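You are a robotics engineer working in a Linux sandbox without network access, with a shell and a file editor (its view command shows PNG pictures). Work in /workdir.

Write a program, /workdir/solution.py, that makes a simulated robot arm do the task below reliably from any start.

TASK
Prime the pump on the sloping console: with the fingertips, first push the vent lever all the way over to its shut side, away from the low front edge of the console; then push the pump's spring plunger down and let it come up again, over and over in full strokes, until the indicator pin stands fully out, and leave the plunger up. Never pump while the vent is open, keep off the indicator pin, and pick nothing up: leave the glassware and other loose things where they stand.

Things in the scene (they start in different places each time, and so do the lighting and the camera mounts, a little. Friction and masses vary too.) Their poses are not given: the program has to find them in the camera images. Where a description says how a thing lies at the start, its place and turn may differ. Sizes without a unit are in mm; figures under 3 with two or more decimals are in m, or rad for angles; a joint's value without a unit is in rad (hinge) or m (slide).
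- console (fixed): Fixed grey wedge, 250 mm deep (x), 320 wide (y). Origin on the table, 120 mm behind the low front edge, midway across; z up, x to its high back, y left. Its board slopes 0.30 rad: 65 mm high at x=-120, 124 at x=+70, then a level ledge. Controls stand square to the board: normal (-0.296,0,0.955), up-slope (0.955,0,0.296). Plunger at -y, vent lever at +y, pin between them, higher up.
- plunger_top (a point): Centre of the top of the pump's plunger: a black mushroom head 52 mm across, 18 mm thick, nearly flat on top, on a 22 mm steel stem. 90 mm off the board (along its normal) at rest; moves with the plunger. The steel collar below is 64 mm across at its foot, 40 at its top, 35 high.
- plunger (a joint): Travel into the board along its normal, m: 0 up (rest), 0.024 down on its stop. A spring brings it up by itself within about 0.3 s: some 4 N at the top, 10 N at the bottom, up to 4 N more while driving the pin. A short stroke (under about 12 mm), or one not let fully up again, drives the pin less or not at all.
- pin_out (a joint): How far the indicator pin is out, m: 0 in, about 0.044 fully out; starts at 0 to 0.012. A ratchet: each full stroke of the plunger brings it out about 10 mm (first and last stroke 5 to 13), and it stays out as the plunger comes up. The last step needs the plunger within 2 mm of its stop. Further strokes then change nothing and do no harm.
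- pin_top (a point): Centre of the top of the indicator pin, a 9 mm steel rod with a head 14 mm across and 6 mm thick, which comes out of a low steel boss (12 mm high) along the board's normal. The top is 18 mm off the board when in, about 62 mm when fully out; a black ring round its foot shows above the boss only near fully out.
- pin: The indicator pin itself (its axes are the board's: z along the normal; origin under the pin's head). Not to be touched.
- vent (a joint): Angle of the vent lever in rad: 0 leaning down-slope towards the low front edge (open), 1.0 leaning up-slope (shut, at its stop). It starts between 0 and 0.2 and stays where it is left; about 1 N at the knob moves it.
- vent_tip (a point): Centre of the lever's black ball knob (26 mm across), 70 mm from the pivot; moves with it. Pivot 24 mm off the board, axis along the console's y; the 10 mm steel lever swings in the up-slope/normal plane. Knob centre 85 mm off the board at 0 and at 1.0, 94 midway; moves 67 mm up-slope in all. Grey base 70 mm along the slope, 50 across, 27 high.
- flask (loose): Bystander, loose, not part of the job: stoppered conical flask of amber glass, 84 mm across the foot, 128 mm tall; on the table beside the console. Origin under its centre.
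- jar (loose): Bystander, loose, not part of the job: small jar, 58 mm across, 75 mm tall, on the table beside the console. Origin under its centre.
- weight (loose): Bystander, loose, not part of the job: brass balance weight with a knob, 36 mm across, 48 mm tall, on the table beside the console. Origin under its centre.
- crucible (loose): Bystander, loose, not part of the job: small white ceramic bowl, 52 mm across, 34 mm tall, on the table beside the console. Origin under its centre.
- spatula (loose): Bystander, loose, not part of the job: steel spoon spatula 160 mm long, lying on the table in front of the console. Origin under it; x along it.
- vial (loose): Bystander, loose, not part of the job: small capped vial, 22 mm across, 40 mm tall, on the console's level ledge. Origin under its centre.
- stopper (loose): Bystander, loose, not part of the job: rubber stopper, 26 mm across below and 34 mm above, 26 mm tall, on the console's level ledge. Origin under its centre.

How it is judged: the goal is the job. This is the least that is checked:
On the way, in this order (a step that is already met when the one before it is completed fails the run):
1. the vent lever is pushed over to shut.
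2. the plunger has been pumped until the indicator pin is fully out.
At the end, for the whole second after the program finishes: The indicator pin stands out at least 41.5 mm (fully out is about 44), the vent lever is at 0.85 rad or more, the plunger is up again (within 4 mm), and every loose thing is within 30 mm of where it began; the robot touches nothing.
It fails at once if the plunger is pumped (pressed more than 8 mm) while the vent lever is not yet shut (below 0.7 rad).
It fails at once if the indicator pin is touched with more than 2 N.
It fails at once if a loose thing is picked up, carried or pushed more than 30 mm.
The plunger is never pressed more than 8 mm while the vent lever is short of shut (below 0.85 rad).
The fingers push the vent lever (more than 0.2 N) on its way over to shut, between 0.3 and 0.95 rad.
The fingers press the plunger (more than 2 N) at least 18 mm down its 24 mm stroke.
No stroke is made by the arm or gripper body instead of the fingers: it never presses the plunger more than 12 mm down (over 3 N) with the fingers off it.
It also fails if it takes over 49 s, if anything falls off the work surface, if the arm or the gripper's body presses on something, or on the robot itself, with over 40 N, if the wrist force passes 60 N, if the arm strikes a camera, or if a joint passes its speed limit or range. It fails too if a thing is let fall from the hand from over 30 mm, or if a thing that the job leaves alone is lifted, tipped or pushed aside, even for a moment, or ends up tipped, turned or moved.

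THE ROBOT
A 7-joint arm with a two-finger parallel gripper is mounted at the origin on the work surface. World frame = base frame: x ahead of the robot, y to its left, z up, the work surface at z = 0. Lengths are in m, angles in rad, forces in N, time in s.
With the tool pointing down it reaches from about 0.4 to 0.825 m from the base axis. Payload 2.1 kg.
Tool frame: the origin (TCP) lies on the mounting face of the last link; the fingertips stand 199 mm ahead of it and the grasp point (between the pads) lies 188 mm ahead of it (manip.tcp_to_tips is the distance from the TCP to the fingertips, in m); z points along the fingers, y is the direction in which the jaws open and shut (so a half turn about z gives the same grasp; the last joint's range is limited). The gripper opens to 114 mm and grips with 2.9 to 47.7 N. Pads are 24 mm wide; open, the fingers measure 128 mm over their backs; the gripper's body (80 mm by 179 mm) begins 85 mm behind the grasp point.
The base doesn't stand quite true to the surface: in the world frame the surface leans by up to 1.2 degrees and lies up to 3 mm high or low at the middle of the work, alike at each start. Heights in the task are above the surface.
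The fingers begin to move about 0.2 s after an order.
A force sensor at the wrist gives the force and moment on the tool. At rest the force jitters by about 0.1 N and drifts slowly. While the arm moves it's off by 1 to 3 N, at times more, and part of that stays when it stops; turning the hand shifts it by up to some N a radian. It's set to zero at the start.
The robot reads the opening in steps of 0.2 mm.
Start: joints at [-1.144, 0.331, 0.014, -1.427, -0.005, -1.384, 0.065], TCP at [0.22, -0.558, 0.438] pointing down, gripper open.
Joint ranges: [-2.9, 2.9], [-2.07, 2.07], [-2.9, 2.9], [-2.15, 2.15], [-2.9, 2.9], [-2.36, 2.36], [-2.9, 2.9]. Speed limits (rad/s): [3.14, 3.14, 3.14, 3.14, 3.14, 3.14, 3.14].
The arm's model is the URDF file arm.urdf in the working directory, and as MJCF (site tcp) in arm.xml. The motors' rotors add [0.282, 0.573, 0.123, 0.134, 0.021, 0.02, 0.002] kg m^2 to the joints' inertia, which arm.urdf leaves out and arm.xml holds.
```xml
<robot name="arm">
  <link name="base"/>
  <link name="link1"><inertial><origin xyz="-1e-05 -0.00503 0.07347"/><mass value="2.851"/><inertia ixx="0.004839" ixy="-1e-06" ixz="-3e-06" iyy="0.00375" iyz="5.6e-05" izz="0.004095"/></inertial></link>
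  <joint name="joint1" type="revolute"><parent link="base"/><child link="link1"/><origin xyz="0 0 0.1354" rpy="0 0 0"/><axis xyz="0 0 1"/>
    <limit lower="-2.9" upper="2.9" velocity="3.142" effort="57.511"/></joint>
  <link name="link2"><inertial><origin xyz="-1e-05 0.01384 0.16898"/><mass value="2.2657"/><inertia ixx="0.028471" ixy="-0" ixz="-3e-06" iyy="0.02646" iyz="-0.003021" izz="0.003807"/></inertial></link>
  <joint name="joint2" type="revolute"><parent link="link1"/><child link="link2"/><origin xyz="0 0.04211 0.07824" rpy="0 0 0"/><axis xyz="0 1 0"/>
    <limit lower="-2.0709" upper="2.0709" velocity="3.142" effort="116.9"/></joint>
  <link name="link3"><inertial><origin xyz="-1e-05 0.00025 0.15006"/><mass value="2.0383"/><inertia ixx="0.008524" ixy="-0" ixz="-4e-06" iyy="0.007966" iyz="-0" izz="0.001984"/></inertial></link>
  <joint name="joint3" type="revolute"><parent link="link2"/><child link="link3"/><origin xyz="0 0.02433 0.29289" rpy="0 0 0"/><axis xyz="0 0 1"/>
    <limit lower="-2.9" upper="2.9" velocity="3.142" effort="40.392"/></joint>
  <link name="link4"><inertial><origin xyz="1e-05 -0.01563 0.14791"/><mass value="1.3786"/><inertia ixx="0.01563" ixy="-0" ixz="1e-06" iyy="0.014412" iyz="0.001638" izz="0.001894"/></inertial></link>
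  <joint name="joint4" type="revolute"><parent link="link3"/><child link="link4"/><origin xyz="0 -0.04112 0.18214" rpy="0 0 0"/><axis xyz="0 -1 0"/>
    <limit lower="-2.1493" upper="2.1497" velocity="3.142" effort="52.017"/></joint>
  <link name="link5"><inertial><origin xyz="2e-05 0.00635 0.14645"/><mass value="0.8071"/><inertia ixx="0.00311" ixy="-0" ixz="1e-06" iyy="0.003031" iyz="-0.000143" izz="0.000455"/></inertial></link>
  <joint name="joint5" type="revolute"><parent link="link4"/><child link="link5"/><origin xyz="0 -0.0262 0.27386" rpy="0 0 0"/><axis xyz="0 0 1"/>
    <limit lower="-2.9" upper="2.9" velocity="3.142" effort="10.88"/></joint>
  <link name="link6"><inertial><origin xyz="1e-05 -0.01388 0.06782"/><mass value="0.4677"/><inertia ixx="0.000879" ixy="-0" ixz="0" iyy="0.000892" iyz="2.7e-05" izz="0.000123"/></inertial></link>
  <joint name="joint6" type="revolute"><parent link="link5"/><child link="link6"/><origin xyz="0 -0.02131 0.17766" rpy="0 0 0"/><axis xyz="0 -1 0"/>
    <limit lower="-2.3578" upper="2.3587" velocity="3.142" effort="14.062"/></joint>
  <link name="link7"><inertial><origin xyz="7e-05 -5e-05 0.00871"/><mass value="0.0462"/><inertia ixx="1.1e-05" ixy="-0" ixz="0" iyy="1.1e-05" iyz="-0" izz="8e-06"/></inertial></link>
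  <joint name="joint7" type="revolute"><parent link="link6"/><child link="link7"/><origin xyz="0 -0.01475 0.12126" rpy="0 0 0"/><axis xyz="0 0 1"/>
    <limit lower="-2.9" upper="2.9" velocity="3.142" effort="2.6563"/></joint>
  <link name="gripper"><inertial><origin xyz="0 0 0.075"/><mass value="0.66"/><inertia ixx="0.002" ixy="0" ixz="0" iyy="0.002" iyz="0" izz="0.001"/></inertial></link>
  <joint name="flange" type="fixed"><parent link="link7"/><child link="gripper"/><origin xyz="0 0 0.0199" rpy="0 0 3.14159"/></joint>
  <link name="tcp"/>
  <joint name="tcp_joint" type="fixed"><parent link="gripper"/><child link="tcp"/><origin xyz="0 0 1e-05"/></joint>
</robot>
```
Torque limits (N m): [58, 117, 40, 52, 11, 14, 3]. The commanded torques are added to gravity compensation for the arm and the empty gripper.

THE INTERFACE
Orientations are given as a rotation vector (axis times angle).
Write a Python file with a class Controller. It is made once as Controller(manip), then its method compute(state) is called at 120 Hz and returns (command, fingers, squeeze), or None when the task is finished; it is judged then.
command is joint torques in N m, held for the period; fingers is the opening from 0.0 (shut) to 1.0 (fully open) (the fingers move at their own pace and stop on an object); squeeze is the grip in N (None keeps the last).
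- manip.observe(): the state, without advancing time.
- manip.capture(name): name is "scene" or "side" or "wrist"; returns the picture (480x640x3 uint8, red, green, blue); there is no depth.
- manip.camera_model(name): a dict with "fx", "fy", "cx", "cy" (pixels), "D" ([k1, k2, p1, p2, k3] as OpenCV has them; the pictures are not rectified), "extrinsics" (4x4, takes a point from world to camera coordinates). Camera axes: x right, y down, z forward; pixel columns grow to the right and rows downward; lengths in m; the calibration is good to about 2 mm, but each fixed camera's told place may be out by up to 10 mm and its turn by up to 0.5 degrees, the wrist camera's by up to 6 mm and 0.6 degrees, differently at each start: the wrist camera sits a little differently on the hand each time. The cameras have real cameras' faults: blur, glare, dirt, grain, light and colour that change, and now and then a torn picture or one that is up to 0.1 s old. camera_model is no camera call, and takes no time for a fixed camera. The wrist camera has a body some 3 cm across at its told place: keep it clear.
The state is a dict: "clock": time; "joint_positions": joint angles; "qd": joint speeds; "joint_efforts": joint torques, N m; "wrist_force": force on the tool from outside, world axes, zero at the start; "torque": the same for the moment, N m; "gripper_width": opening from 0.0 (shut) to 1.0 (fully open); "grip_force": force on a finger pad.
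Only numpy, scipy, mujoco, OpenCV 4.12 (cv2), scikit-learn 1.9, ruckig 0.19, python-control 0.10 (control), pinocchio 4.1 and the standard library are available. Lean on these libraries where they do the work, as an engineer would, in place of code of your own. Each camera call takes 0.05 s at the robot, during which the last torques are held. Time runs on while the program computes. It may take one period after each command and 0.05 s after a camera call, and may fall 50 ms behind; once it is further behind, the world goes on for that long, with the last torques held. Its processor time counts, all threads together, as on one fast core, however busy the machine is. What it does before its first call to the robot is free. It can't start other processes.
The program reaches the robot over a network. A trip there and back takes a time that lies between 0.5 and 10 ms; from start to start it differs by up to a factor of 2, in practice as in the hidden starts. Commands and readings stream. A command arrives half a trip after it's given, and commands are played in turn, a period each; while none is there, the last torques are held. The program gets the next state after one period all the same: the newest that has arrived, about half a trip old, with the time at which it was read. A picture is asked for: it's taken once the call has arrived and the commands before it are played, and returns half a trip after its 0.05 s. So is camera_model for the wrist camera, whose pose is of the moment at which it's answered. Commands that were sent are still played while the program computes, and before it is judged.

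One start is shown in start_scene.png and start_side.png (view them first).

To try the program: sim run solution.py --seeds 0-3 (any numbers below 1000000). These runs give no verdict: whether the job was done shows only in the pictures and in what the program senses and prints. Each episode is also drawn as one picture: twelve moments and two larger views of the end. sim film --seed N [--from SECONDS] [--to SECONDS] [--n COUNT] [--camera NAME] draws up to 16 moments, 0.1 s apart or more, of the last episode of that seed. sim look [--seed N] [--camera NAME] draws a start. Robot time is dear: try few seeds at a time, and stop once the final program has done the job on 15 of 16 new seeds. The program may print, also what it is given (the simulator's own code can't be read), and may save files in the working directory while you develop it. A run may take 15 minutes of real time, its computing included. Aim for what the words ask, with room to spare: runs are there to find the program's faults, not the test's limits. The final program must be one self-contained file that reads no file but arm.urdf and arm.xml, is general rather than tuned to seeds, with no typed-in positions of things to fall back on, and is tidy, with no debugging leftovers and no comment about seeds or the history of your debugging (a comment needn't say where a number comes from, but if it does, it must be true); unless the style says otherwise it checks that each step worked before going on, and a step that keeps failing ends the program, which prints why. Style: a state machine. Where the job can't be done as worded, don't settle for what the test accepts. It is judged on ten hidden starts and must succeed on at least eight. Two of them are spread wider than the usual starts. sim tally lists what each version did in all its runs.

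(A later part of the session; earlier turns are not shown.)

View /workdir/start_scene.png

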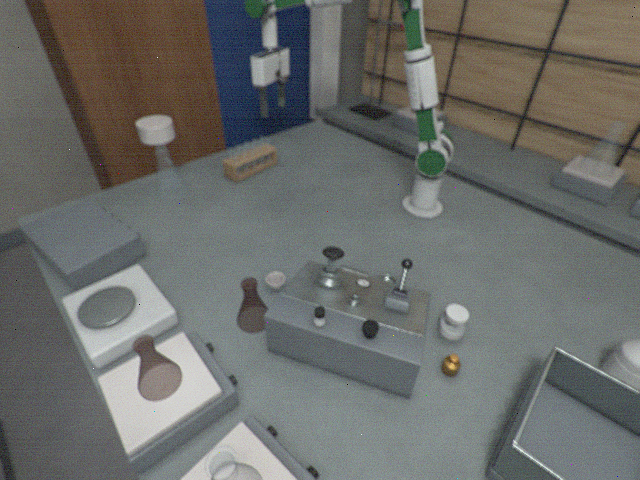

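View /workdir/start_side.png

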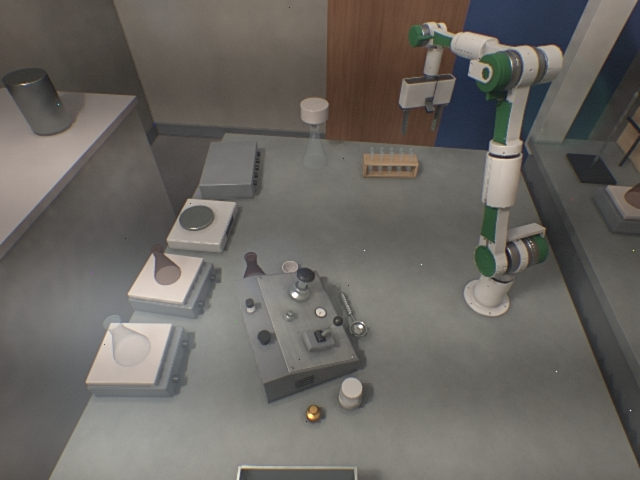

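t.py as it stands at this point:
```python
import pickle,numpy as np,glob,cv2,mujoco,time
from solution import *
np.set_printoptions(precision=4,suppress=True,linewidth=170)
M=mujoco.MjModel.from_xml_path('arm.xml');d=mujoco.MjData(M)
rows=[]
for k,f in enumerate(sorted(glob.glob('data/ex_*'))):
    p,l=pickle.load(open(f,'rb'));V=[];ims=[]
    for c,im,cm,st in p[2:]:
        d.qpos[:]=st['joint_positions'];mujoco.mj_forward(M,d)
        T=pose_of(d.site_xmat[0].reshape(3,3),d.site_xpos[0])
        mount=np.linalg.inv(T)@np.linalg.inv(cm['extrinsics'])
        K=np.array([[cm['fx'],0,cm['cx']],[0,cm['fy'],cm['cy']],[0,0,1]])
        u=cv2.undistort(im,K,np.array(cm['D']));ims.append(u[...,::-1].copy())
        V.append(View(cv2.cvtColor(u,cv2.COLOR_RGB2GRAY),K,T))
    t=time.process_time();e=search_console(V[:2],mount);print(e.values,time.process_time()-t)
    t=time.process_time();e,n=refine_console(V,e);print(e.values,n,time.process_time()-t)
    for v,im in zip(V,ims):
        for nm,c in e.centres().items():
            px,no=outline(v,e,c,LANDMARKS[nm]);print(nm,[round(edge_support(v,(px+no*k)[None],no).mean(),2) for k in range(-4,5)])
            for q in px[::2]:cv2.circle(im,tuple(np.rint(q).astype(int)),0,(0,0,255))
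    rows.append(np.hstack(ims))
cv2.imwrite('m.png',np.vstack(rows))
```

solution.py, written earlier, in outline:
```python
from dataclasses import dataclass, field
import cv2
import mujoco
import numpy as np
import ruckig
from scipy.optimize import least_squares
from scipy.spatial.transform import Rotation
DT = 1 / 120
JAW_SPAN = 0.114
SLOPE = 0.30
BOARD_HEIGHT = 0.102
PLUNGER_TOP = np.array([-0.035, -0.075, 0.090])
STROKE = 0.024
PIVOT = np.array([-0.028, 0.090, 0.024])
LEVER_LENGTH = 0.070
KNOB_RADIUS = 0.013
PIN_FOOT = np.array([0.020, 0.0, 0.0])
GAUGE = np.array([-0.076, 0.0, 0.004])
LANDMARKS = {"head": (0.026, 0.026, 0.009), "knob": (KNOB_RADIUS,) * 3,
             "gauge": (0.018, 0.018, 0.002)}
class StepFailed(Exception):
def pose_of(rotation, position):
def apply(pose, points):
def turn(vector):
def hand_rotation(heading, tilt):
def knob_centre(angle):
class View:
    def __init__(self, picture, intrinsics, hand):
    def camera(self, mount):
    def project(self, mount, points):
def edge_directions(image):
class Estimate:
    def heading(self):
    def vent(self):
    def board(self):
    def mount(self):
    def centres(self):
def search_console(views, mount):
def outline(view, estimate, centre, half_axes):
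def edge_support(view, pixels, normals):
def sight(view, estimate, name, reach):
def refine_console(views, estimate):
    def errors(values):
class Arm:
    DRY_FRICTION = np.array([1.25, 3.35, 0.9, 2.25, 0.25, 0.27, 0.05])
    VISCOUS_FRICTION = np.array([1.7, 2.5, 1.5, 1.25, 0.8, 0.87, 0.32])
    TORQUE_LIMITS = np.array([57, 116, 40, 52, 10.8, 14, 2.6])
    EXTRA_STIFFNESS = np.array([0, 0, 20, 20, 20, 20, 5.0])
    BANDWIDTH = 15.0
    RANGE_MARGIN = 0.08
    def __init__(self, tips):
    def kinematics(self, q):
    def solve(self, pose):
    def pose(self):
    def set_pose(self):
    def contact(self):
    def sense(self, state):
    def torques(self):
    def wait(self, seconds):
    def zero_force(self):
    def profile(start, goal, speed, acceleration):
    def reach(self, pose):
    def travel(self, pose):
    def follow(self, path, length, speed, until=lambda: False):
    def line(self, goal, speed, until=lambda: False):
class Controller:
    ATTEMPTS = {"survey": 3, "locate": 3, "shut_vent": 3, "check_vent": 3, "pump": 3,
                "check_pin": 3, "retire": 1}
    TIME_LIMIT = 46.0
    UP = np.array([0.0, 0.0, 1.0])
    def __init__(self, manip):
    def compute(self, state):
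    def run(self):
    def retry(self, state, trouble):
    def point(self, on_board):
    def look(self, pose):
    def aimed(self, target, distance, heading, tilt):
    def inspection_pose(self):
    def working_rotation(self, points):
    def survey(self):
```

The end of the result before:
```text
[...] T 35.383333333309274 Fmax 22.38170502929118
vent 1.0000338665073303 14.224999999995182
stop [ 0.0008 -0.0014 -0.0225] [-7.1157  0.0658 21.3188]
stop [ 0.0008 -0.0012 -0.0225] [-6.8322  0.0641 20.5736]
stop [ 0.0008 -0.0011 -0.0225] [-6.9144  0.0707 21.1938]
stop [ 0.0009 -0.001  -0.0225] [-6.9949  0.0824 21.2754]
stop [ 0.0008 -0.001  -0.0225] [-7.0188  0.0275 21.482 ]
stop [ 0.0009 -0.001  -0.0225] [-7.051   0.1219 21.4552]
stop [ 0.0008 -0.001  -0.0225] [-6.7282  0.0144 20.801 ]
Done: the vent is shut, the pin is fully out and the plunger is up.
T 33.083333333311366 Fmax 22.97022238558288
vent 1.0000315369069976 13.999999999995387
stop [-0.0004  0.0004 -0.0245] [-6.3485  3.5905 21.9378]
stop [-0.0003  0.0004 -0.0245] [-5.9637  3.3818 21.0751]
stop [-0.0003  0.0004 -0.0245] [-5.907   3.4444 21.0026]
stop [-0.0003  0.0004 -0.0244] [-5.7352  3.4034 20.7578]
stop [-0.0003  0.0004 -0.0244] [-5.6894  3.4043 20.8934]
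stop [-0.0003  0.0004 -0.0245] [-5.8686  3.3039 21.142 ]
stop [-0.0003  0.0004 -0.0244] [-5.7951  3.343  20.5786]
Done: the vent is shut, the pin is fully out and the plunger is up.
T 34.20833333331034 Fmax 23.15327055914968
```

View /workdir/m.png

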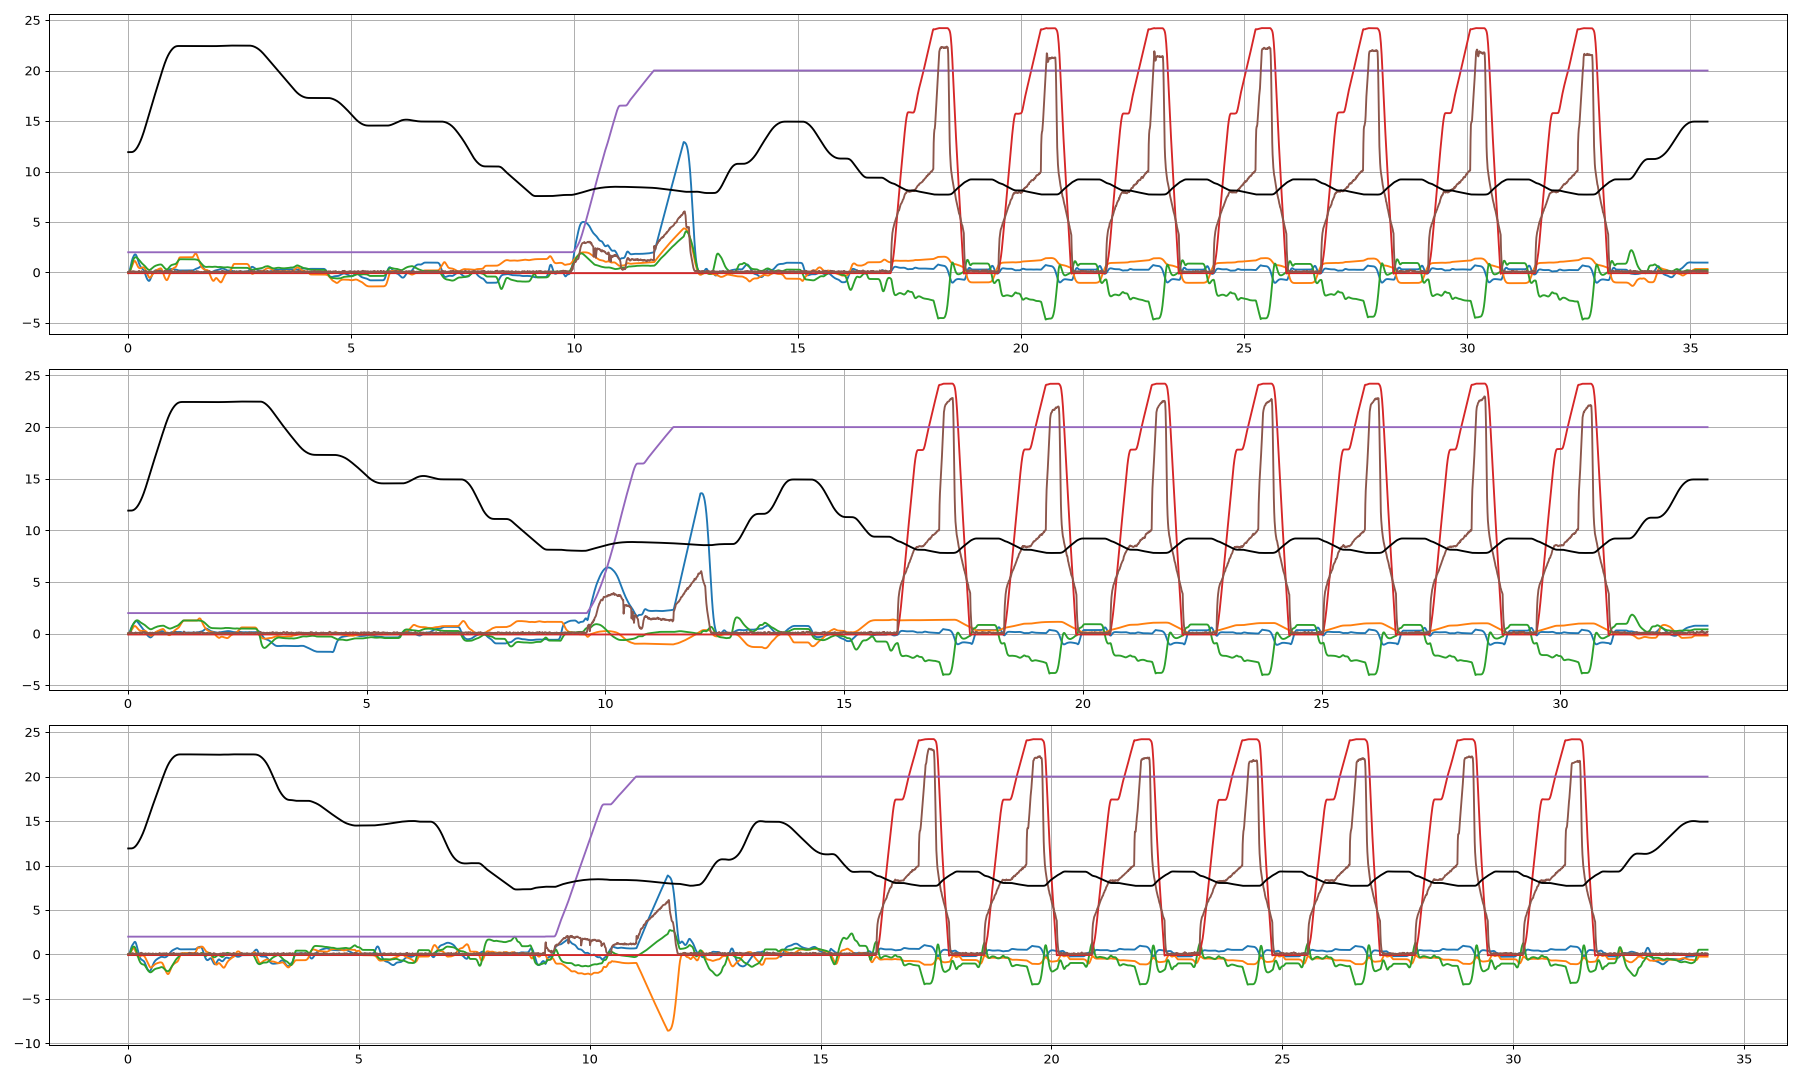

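```bash
cd /workdir; cat > tail.py <<'E'

import pickle, time as _t
np.set_printoptions(precision=4,suppress=True,linewidth=170)
_C=Controller
class Controller(_C):
    def __init__(s,m):
        s.L=[];s.P=[];s.E=[];super().__init__(m)
    def look(s,pose):
        v=yield from super().look(pose)
        s.P.append((s.arm.state['clock'],np.clip(np.exp(v.log)-12,0,255).astype(np.float16),v.hand));return v
    def locate(s):
        r=yield from super().locate();print('located %.1f'%s.arm.state['clock'],s.estimate.values);s.E.append(s.estimate.values.copy());return r
    def compute(s,st):
        o=super().compute(st)
        s.L.append(np.r_[st['clock'],s.arm.pose[:3,3],s.arm.set_pose[:3,3],st['wrist_force'],s.arm.contact,st['joint_positions'],st['gripper_width']])
        if o is None: pickle.dump(dict(L=np.array(s.L),P=s.P,E=s.E,K=s.K,mount=s.estimate.told_mount,v=s.estimate.values),open('data/run_%d.pkl'%_t.time_ns(),'wb'))
        return o
E
cat solution.py tail.py > dev.py; sim run dev.py --seeds 2-4
```

```text
seed 2: stopped at 49.00 s: out of time (49.0 s, 0.21 s of it while the program computed)
  peaks (forces smoothed over 0.04 s; joint_speed as a share of its limit): {'wrist_N': 23.77, 'joint_speed': 0.74}
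  printed:
    located 7.4 [ 0.6557 -0.0334  0.1029 -0.0501 -0.0112 -0.0143  0.0507 -0.     -0.0035 -0.0008  0.0011 -0.0036 -0.0039]
    vent 0.9800000000000003 0.7811453986355996
    stop [-0.0001  0.0001 -0.0235] [-7.977   2.1471 22.9091]
    stop [-0.      0.0003 -0.0235] [-7.4592  2.1878 21.8765]
    stop [-0.0001  0.     -0.0235] [-7.8448  2.2393 22.2726]
    stop [-0.      0.     -0.0235] [-7.5556  2.0297 22.5265]
    stop [-0.      0.0001 -0.0235] [-8.0476  2.2321 22.4118]
seed 3: ran (48.91 s, 0.18 s of it while the program computed)
  peaks (forces smoothed over 0.04 s; joint_speed as a share of its limit): {'wrist_N': 24.9, 'joint_speed': 0.73}
  printed:
    located 7.3 [ 0.6141 -0.0378  0.1034  0.3105 -0.0077 -0.01    0.1003  0.0003  0.0002  0.0023  0.0027  0.0025  0.0013]
    vent 1.0000000000000002 0.776707117452197
    stop [-0.0001  0.0005 -0.024 ] [-7.1025 -0.2858 23.1148]
    stop [ 0.0014  0.0015 -0.0241] [-7.5719  0.9509 23.5616]
    stop [ 0.0003  0.0002 -0.024 ] [-7.6484 -0.8389 23.9166]
    stop [ 0.0005  0.0011 -0.024 ] [-7.3353  0.6847 23.348 ]
    stop [ 0.0009  0.0011 -0.024 ] [-7.1966  0.625  23.7224]
    Done: the vent is shut, the pin is fully out and the plunger is up.
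seed 4: ran (48.64 s, 0.26 s of it while the program computed)
  peaks (forces smoothed over 0.04 s; joint_speed as a share of its limit): {'wrist_N': 24.0, 'joint_speed': 0.72}
  printed:
    located 7.0 [ 0.5937 -0.0739  0.1027 -0.7303 -0.0212 -0.0087  0.0572  0.0006  0.0013 -0.002   0.0006  0.0004  0.0032]
    vent 0.9600000000000003 0.744809301555397
    stop [-0.0006  0.0004 -0.0233] [-6.1193  5.4242 22.4101]
    stop [-0.0005  0.0004 -0.0233] [-6.3461  5.1467 22.5926]
    stop [-0.0005  0.0005 -0.0233] [-6.2552  5.5234 21.8537]
    stop [-0.0004  0.0005 -0.0233] [-6.5828  5.5075 23.2306]
    stop [-0.0007  0.0004 -0.0233] [-6.5188  4.9327 22.8405]
    Done: the vent is shut, the pin is fully out and the plunger is up.
seed 2 drawn, picture: /workdir/pics/film_6_2.png
seed 3 drawn, picture: /workdir/pics/film_6_3.png
seed 4 drawn, picture: /workdir/pics/film_6_4.png
3 run
```

```bash
cd /workdir; cat > t.py <<'E'
import pickle,numpy as np,glob,cv2
from solution import *
import matplotlib;matplotlib.use('Agg');import matplotlib.pyplot as plt
fs=sorted(glob.glob('data/run_*'));rows=[];full=[]
fig,ax=plt.subplots(len(fs),2,figsize=(20,10))
for k,f in enumerate(fs):
    D=pickle.load(open(f,'rb'));e=Estimate(D['mount'],D['v']);row=[]
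    for t,im,h in D['P'][4:11]:
        v=View(im,D['K'],h);c=v.project(e.mount,apply(e.board,PIN_FOOT+[0,0,.03])).astype(int)
        row.append(cv2.resize(im[c[1]-55:c[1]+55,c[0]-35:c[0]+35].astype(np.uint8),None,fx=4,fy=4,interpolation=cv2.INTER_CUBIC))
    rows.append(np.hstack(row));full.append(np.hstack([D['P'][i][1] for i in (2,3,-1)]).astype(np.uint8))
    L=D['L'];B=e.board;p=(L[:,1:4]-B[:3,3])@B[:3,:3];F=L[:,10:13]@B[:3,:3]
    m=(L[:,0]>7.5)&(L[:,0]<14);ax[k,0].plot(L[m,0],F[m]);ax[k,0].plot(L[m,0],(p[m]-PIVOT)*100,'--');ax[k,0].grid()
    m=(p[:,2]<.1)&(p[:,1]<-.05);ax[k,1].scatter((.09-p[m,2])*1e3,F[m,2],c=L[m,0],s=4,cmap='jet');ax[k,1].grid()
cv2.imwrite('m.png',np.vstack(rows));cv2.imwrite('m2.png',np.vstack(full));plt.tight_layout();plt.savefig('m3.png',dpi=90)
E
python t.py
```

View /workdir/m.png

View /workdir/m2.png

View /workdir/m3.png

View /workdir/pics/film_6_3.png

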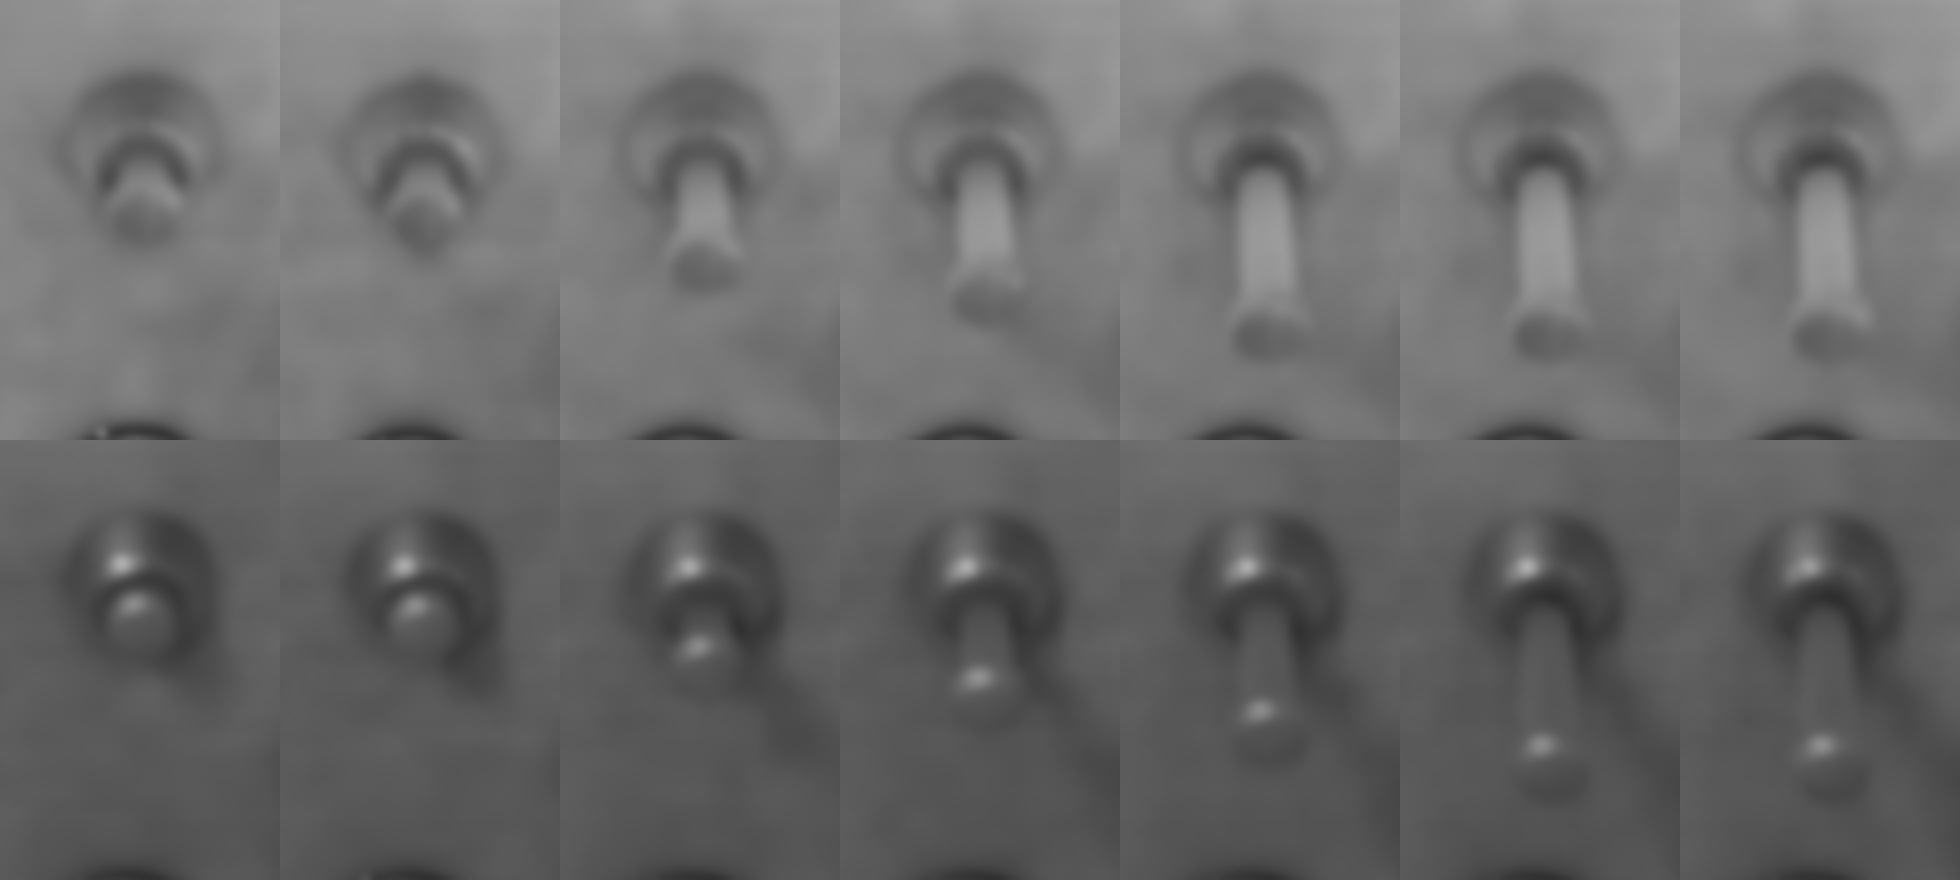

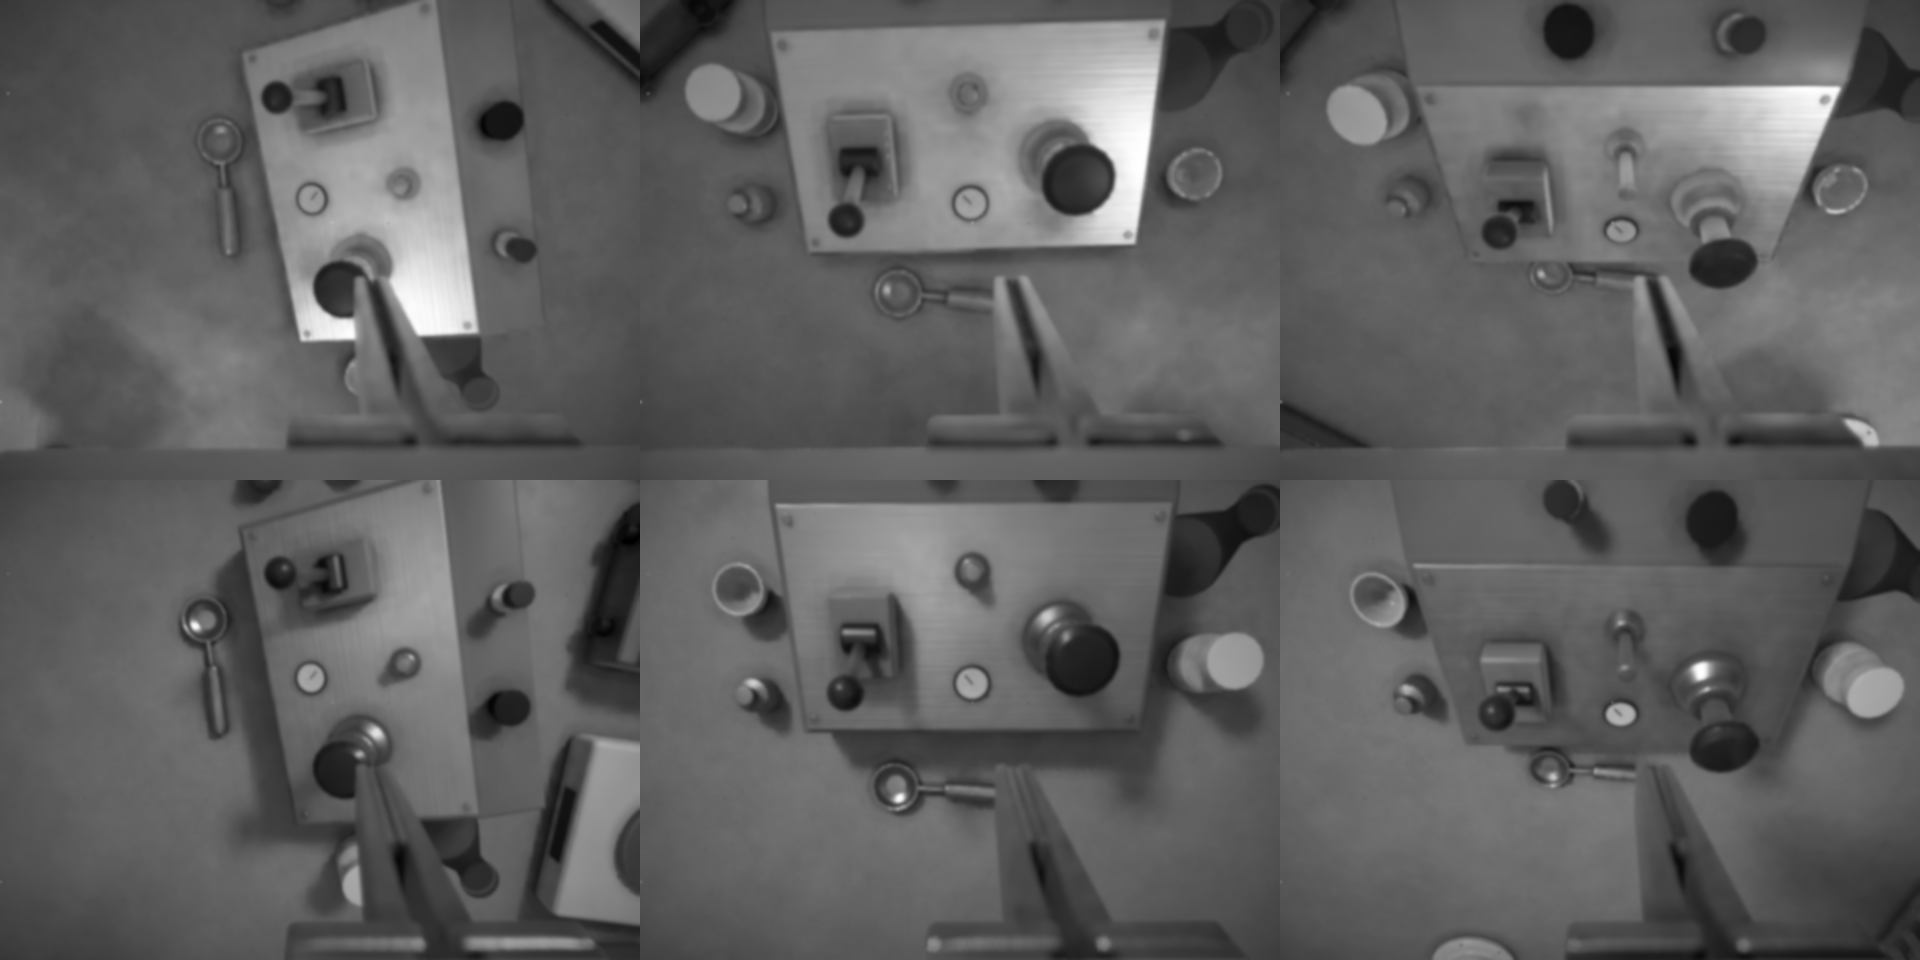

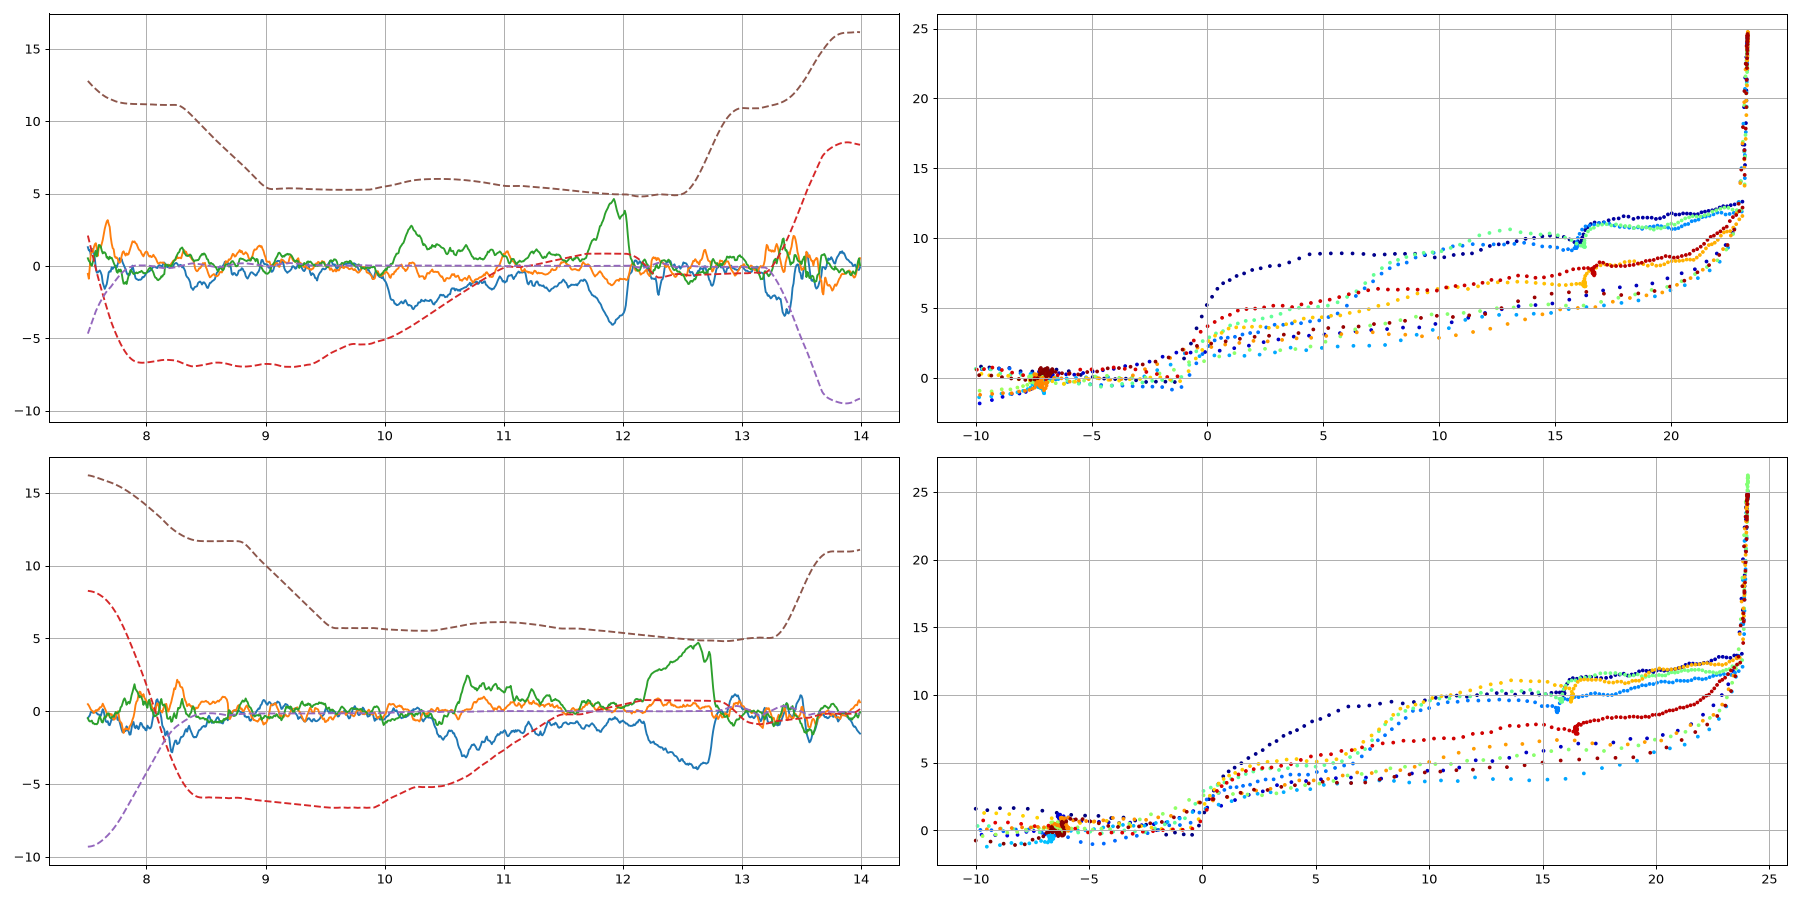

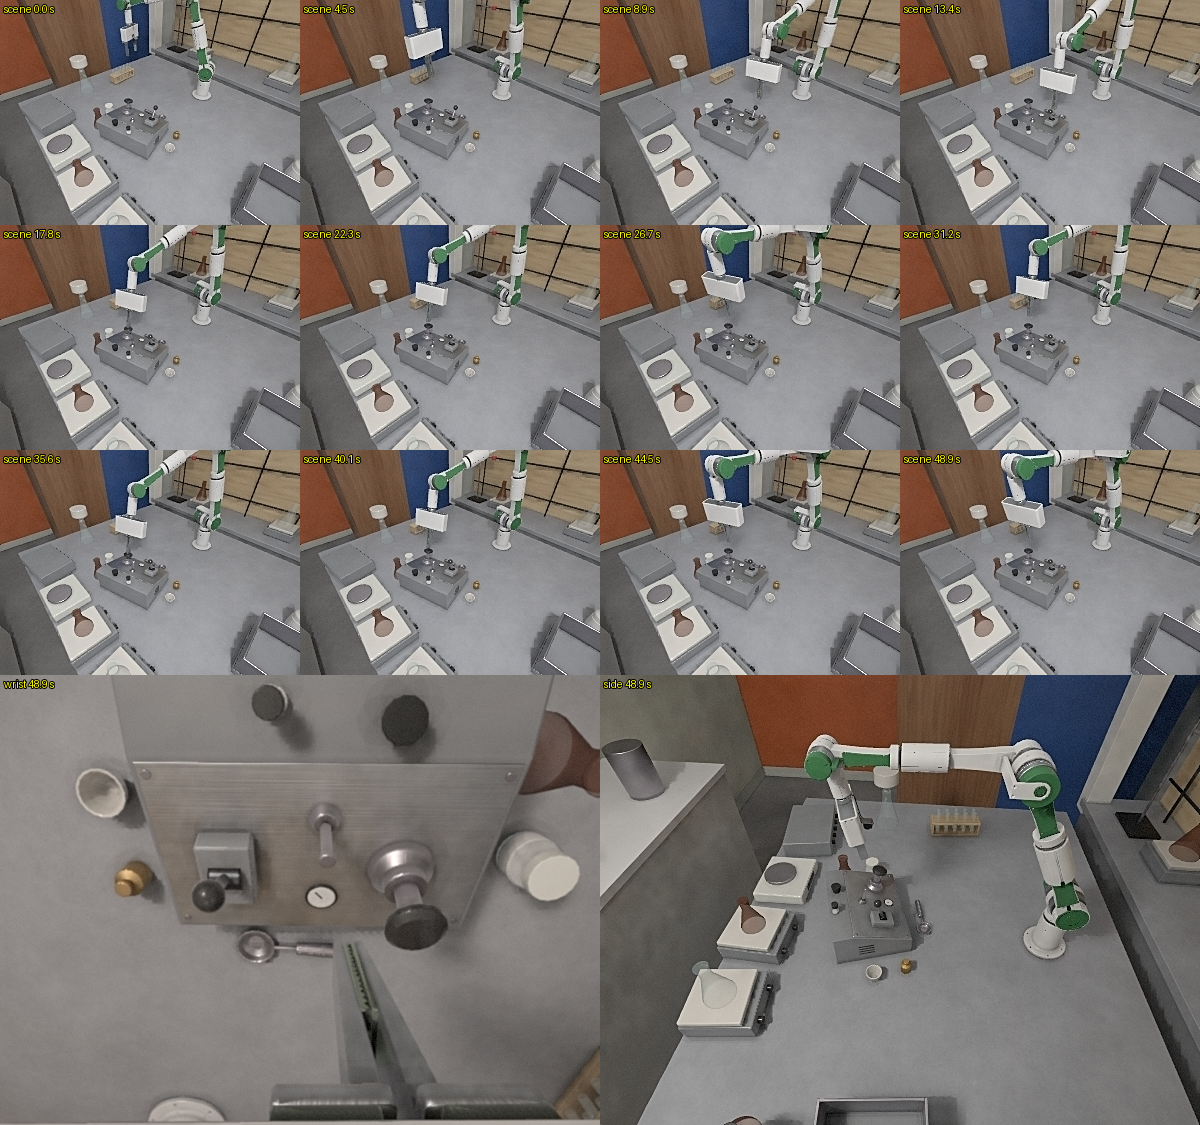

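```bash
cd /workdir; cat > t.py <<'E'
import pickle,numpy as np,glob,cv2
from solution import *
import matplotlib;matplotlib.use('Agg');import matplotlib.pyplot as plt
fs=sorted(glob.glob('data/run_*'))
fig,ax=plt.subplots(len(fs)*2,7,figsize=(21,12))
for k,f in enumerate(fs):
    D=pickle.load(open(f,'rb'));e=Estimate(D['mount'],D['v'])
    for j,(t,im,h) in enumerate(D['P'][4:11]):
        v=View(im,D['K'],h);v.log=np.log(im.astype(np.float32)+12)
        gx, gy = (cv2.Sobel(v.log, cv2.CV_32F, *order, scale=1 / 8) for order in ((1, 0), (0, 1)))
        n=cv2.magnitude(gx,gy)+.004;v.edges=cv2.merge([gx/n,gy/n])
        hs=np.arange(-.004,.058,.001);S=[];S2=[]
        ax_=np.diff(v.project(e.mount,apply(e.board,PIN_FOOT+[[0,0,0],[0,0,.06]])),axis=0)[0];ax_/=np.linalg.norm(ax_)
        for o in hs:
            p,n=outline(v,e,PIN_FOOT+[0,0,.015+o],(.007,.007,.003));m=n@ax_>-.2
            sh=np.arange(-3,3.1,1)[:,None,None]*np.array([ax_[1],-ax_[0]])
            s=edge_support(v,p[m]+sh,n[m]);S.append(np.abs(s.mean(1)).max());S2.append((s**2).mean(1).max())
        ax[2*k,j].plot(hs*1e3,np.c_[S,S2]);ax[2*k,j].grid();ax[2*k,j].set_ylim(0,1)
        a=ax[2*k+1,j];a.imshow(v.log,cmap='gray')
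        p,n=outline(v,e,PIN_FOOT+[0,0,.059],(.007,.007,.003));a.plot(*p.T,'r.',ms=1);p,n=outline(v,e,PIN_FOOT+[0,0,.0],(.015,.015,.0003));a.plot(*p.T,'g.',ms=1);c=p.mean(0);a.set_xlim(c[0]-45,c[0]+45);a.set_ylim(c[1]+70,c[1]-20)
plt.tight_layout();plt.savefig('m.png',dpi=90)
E
python t.py
```

View /workdir/m.png

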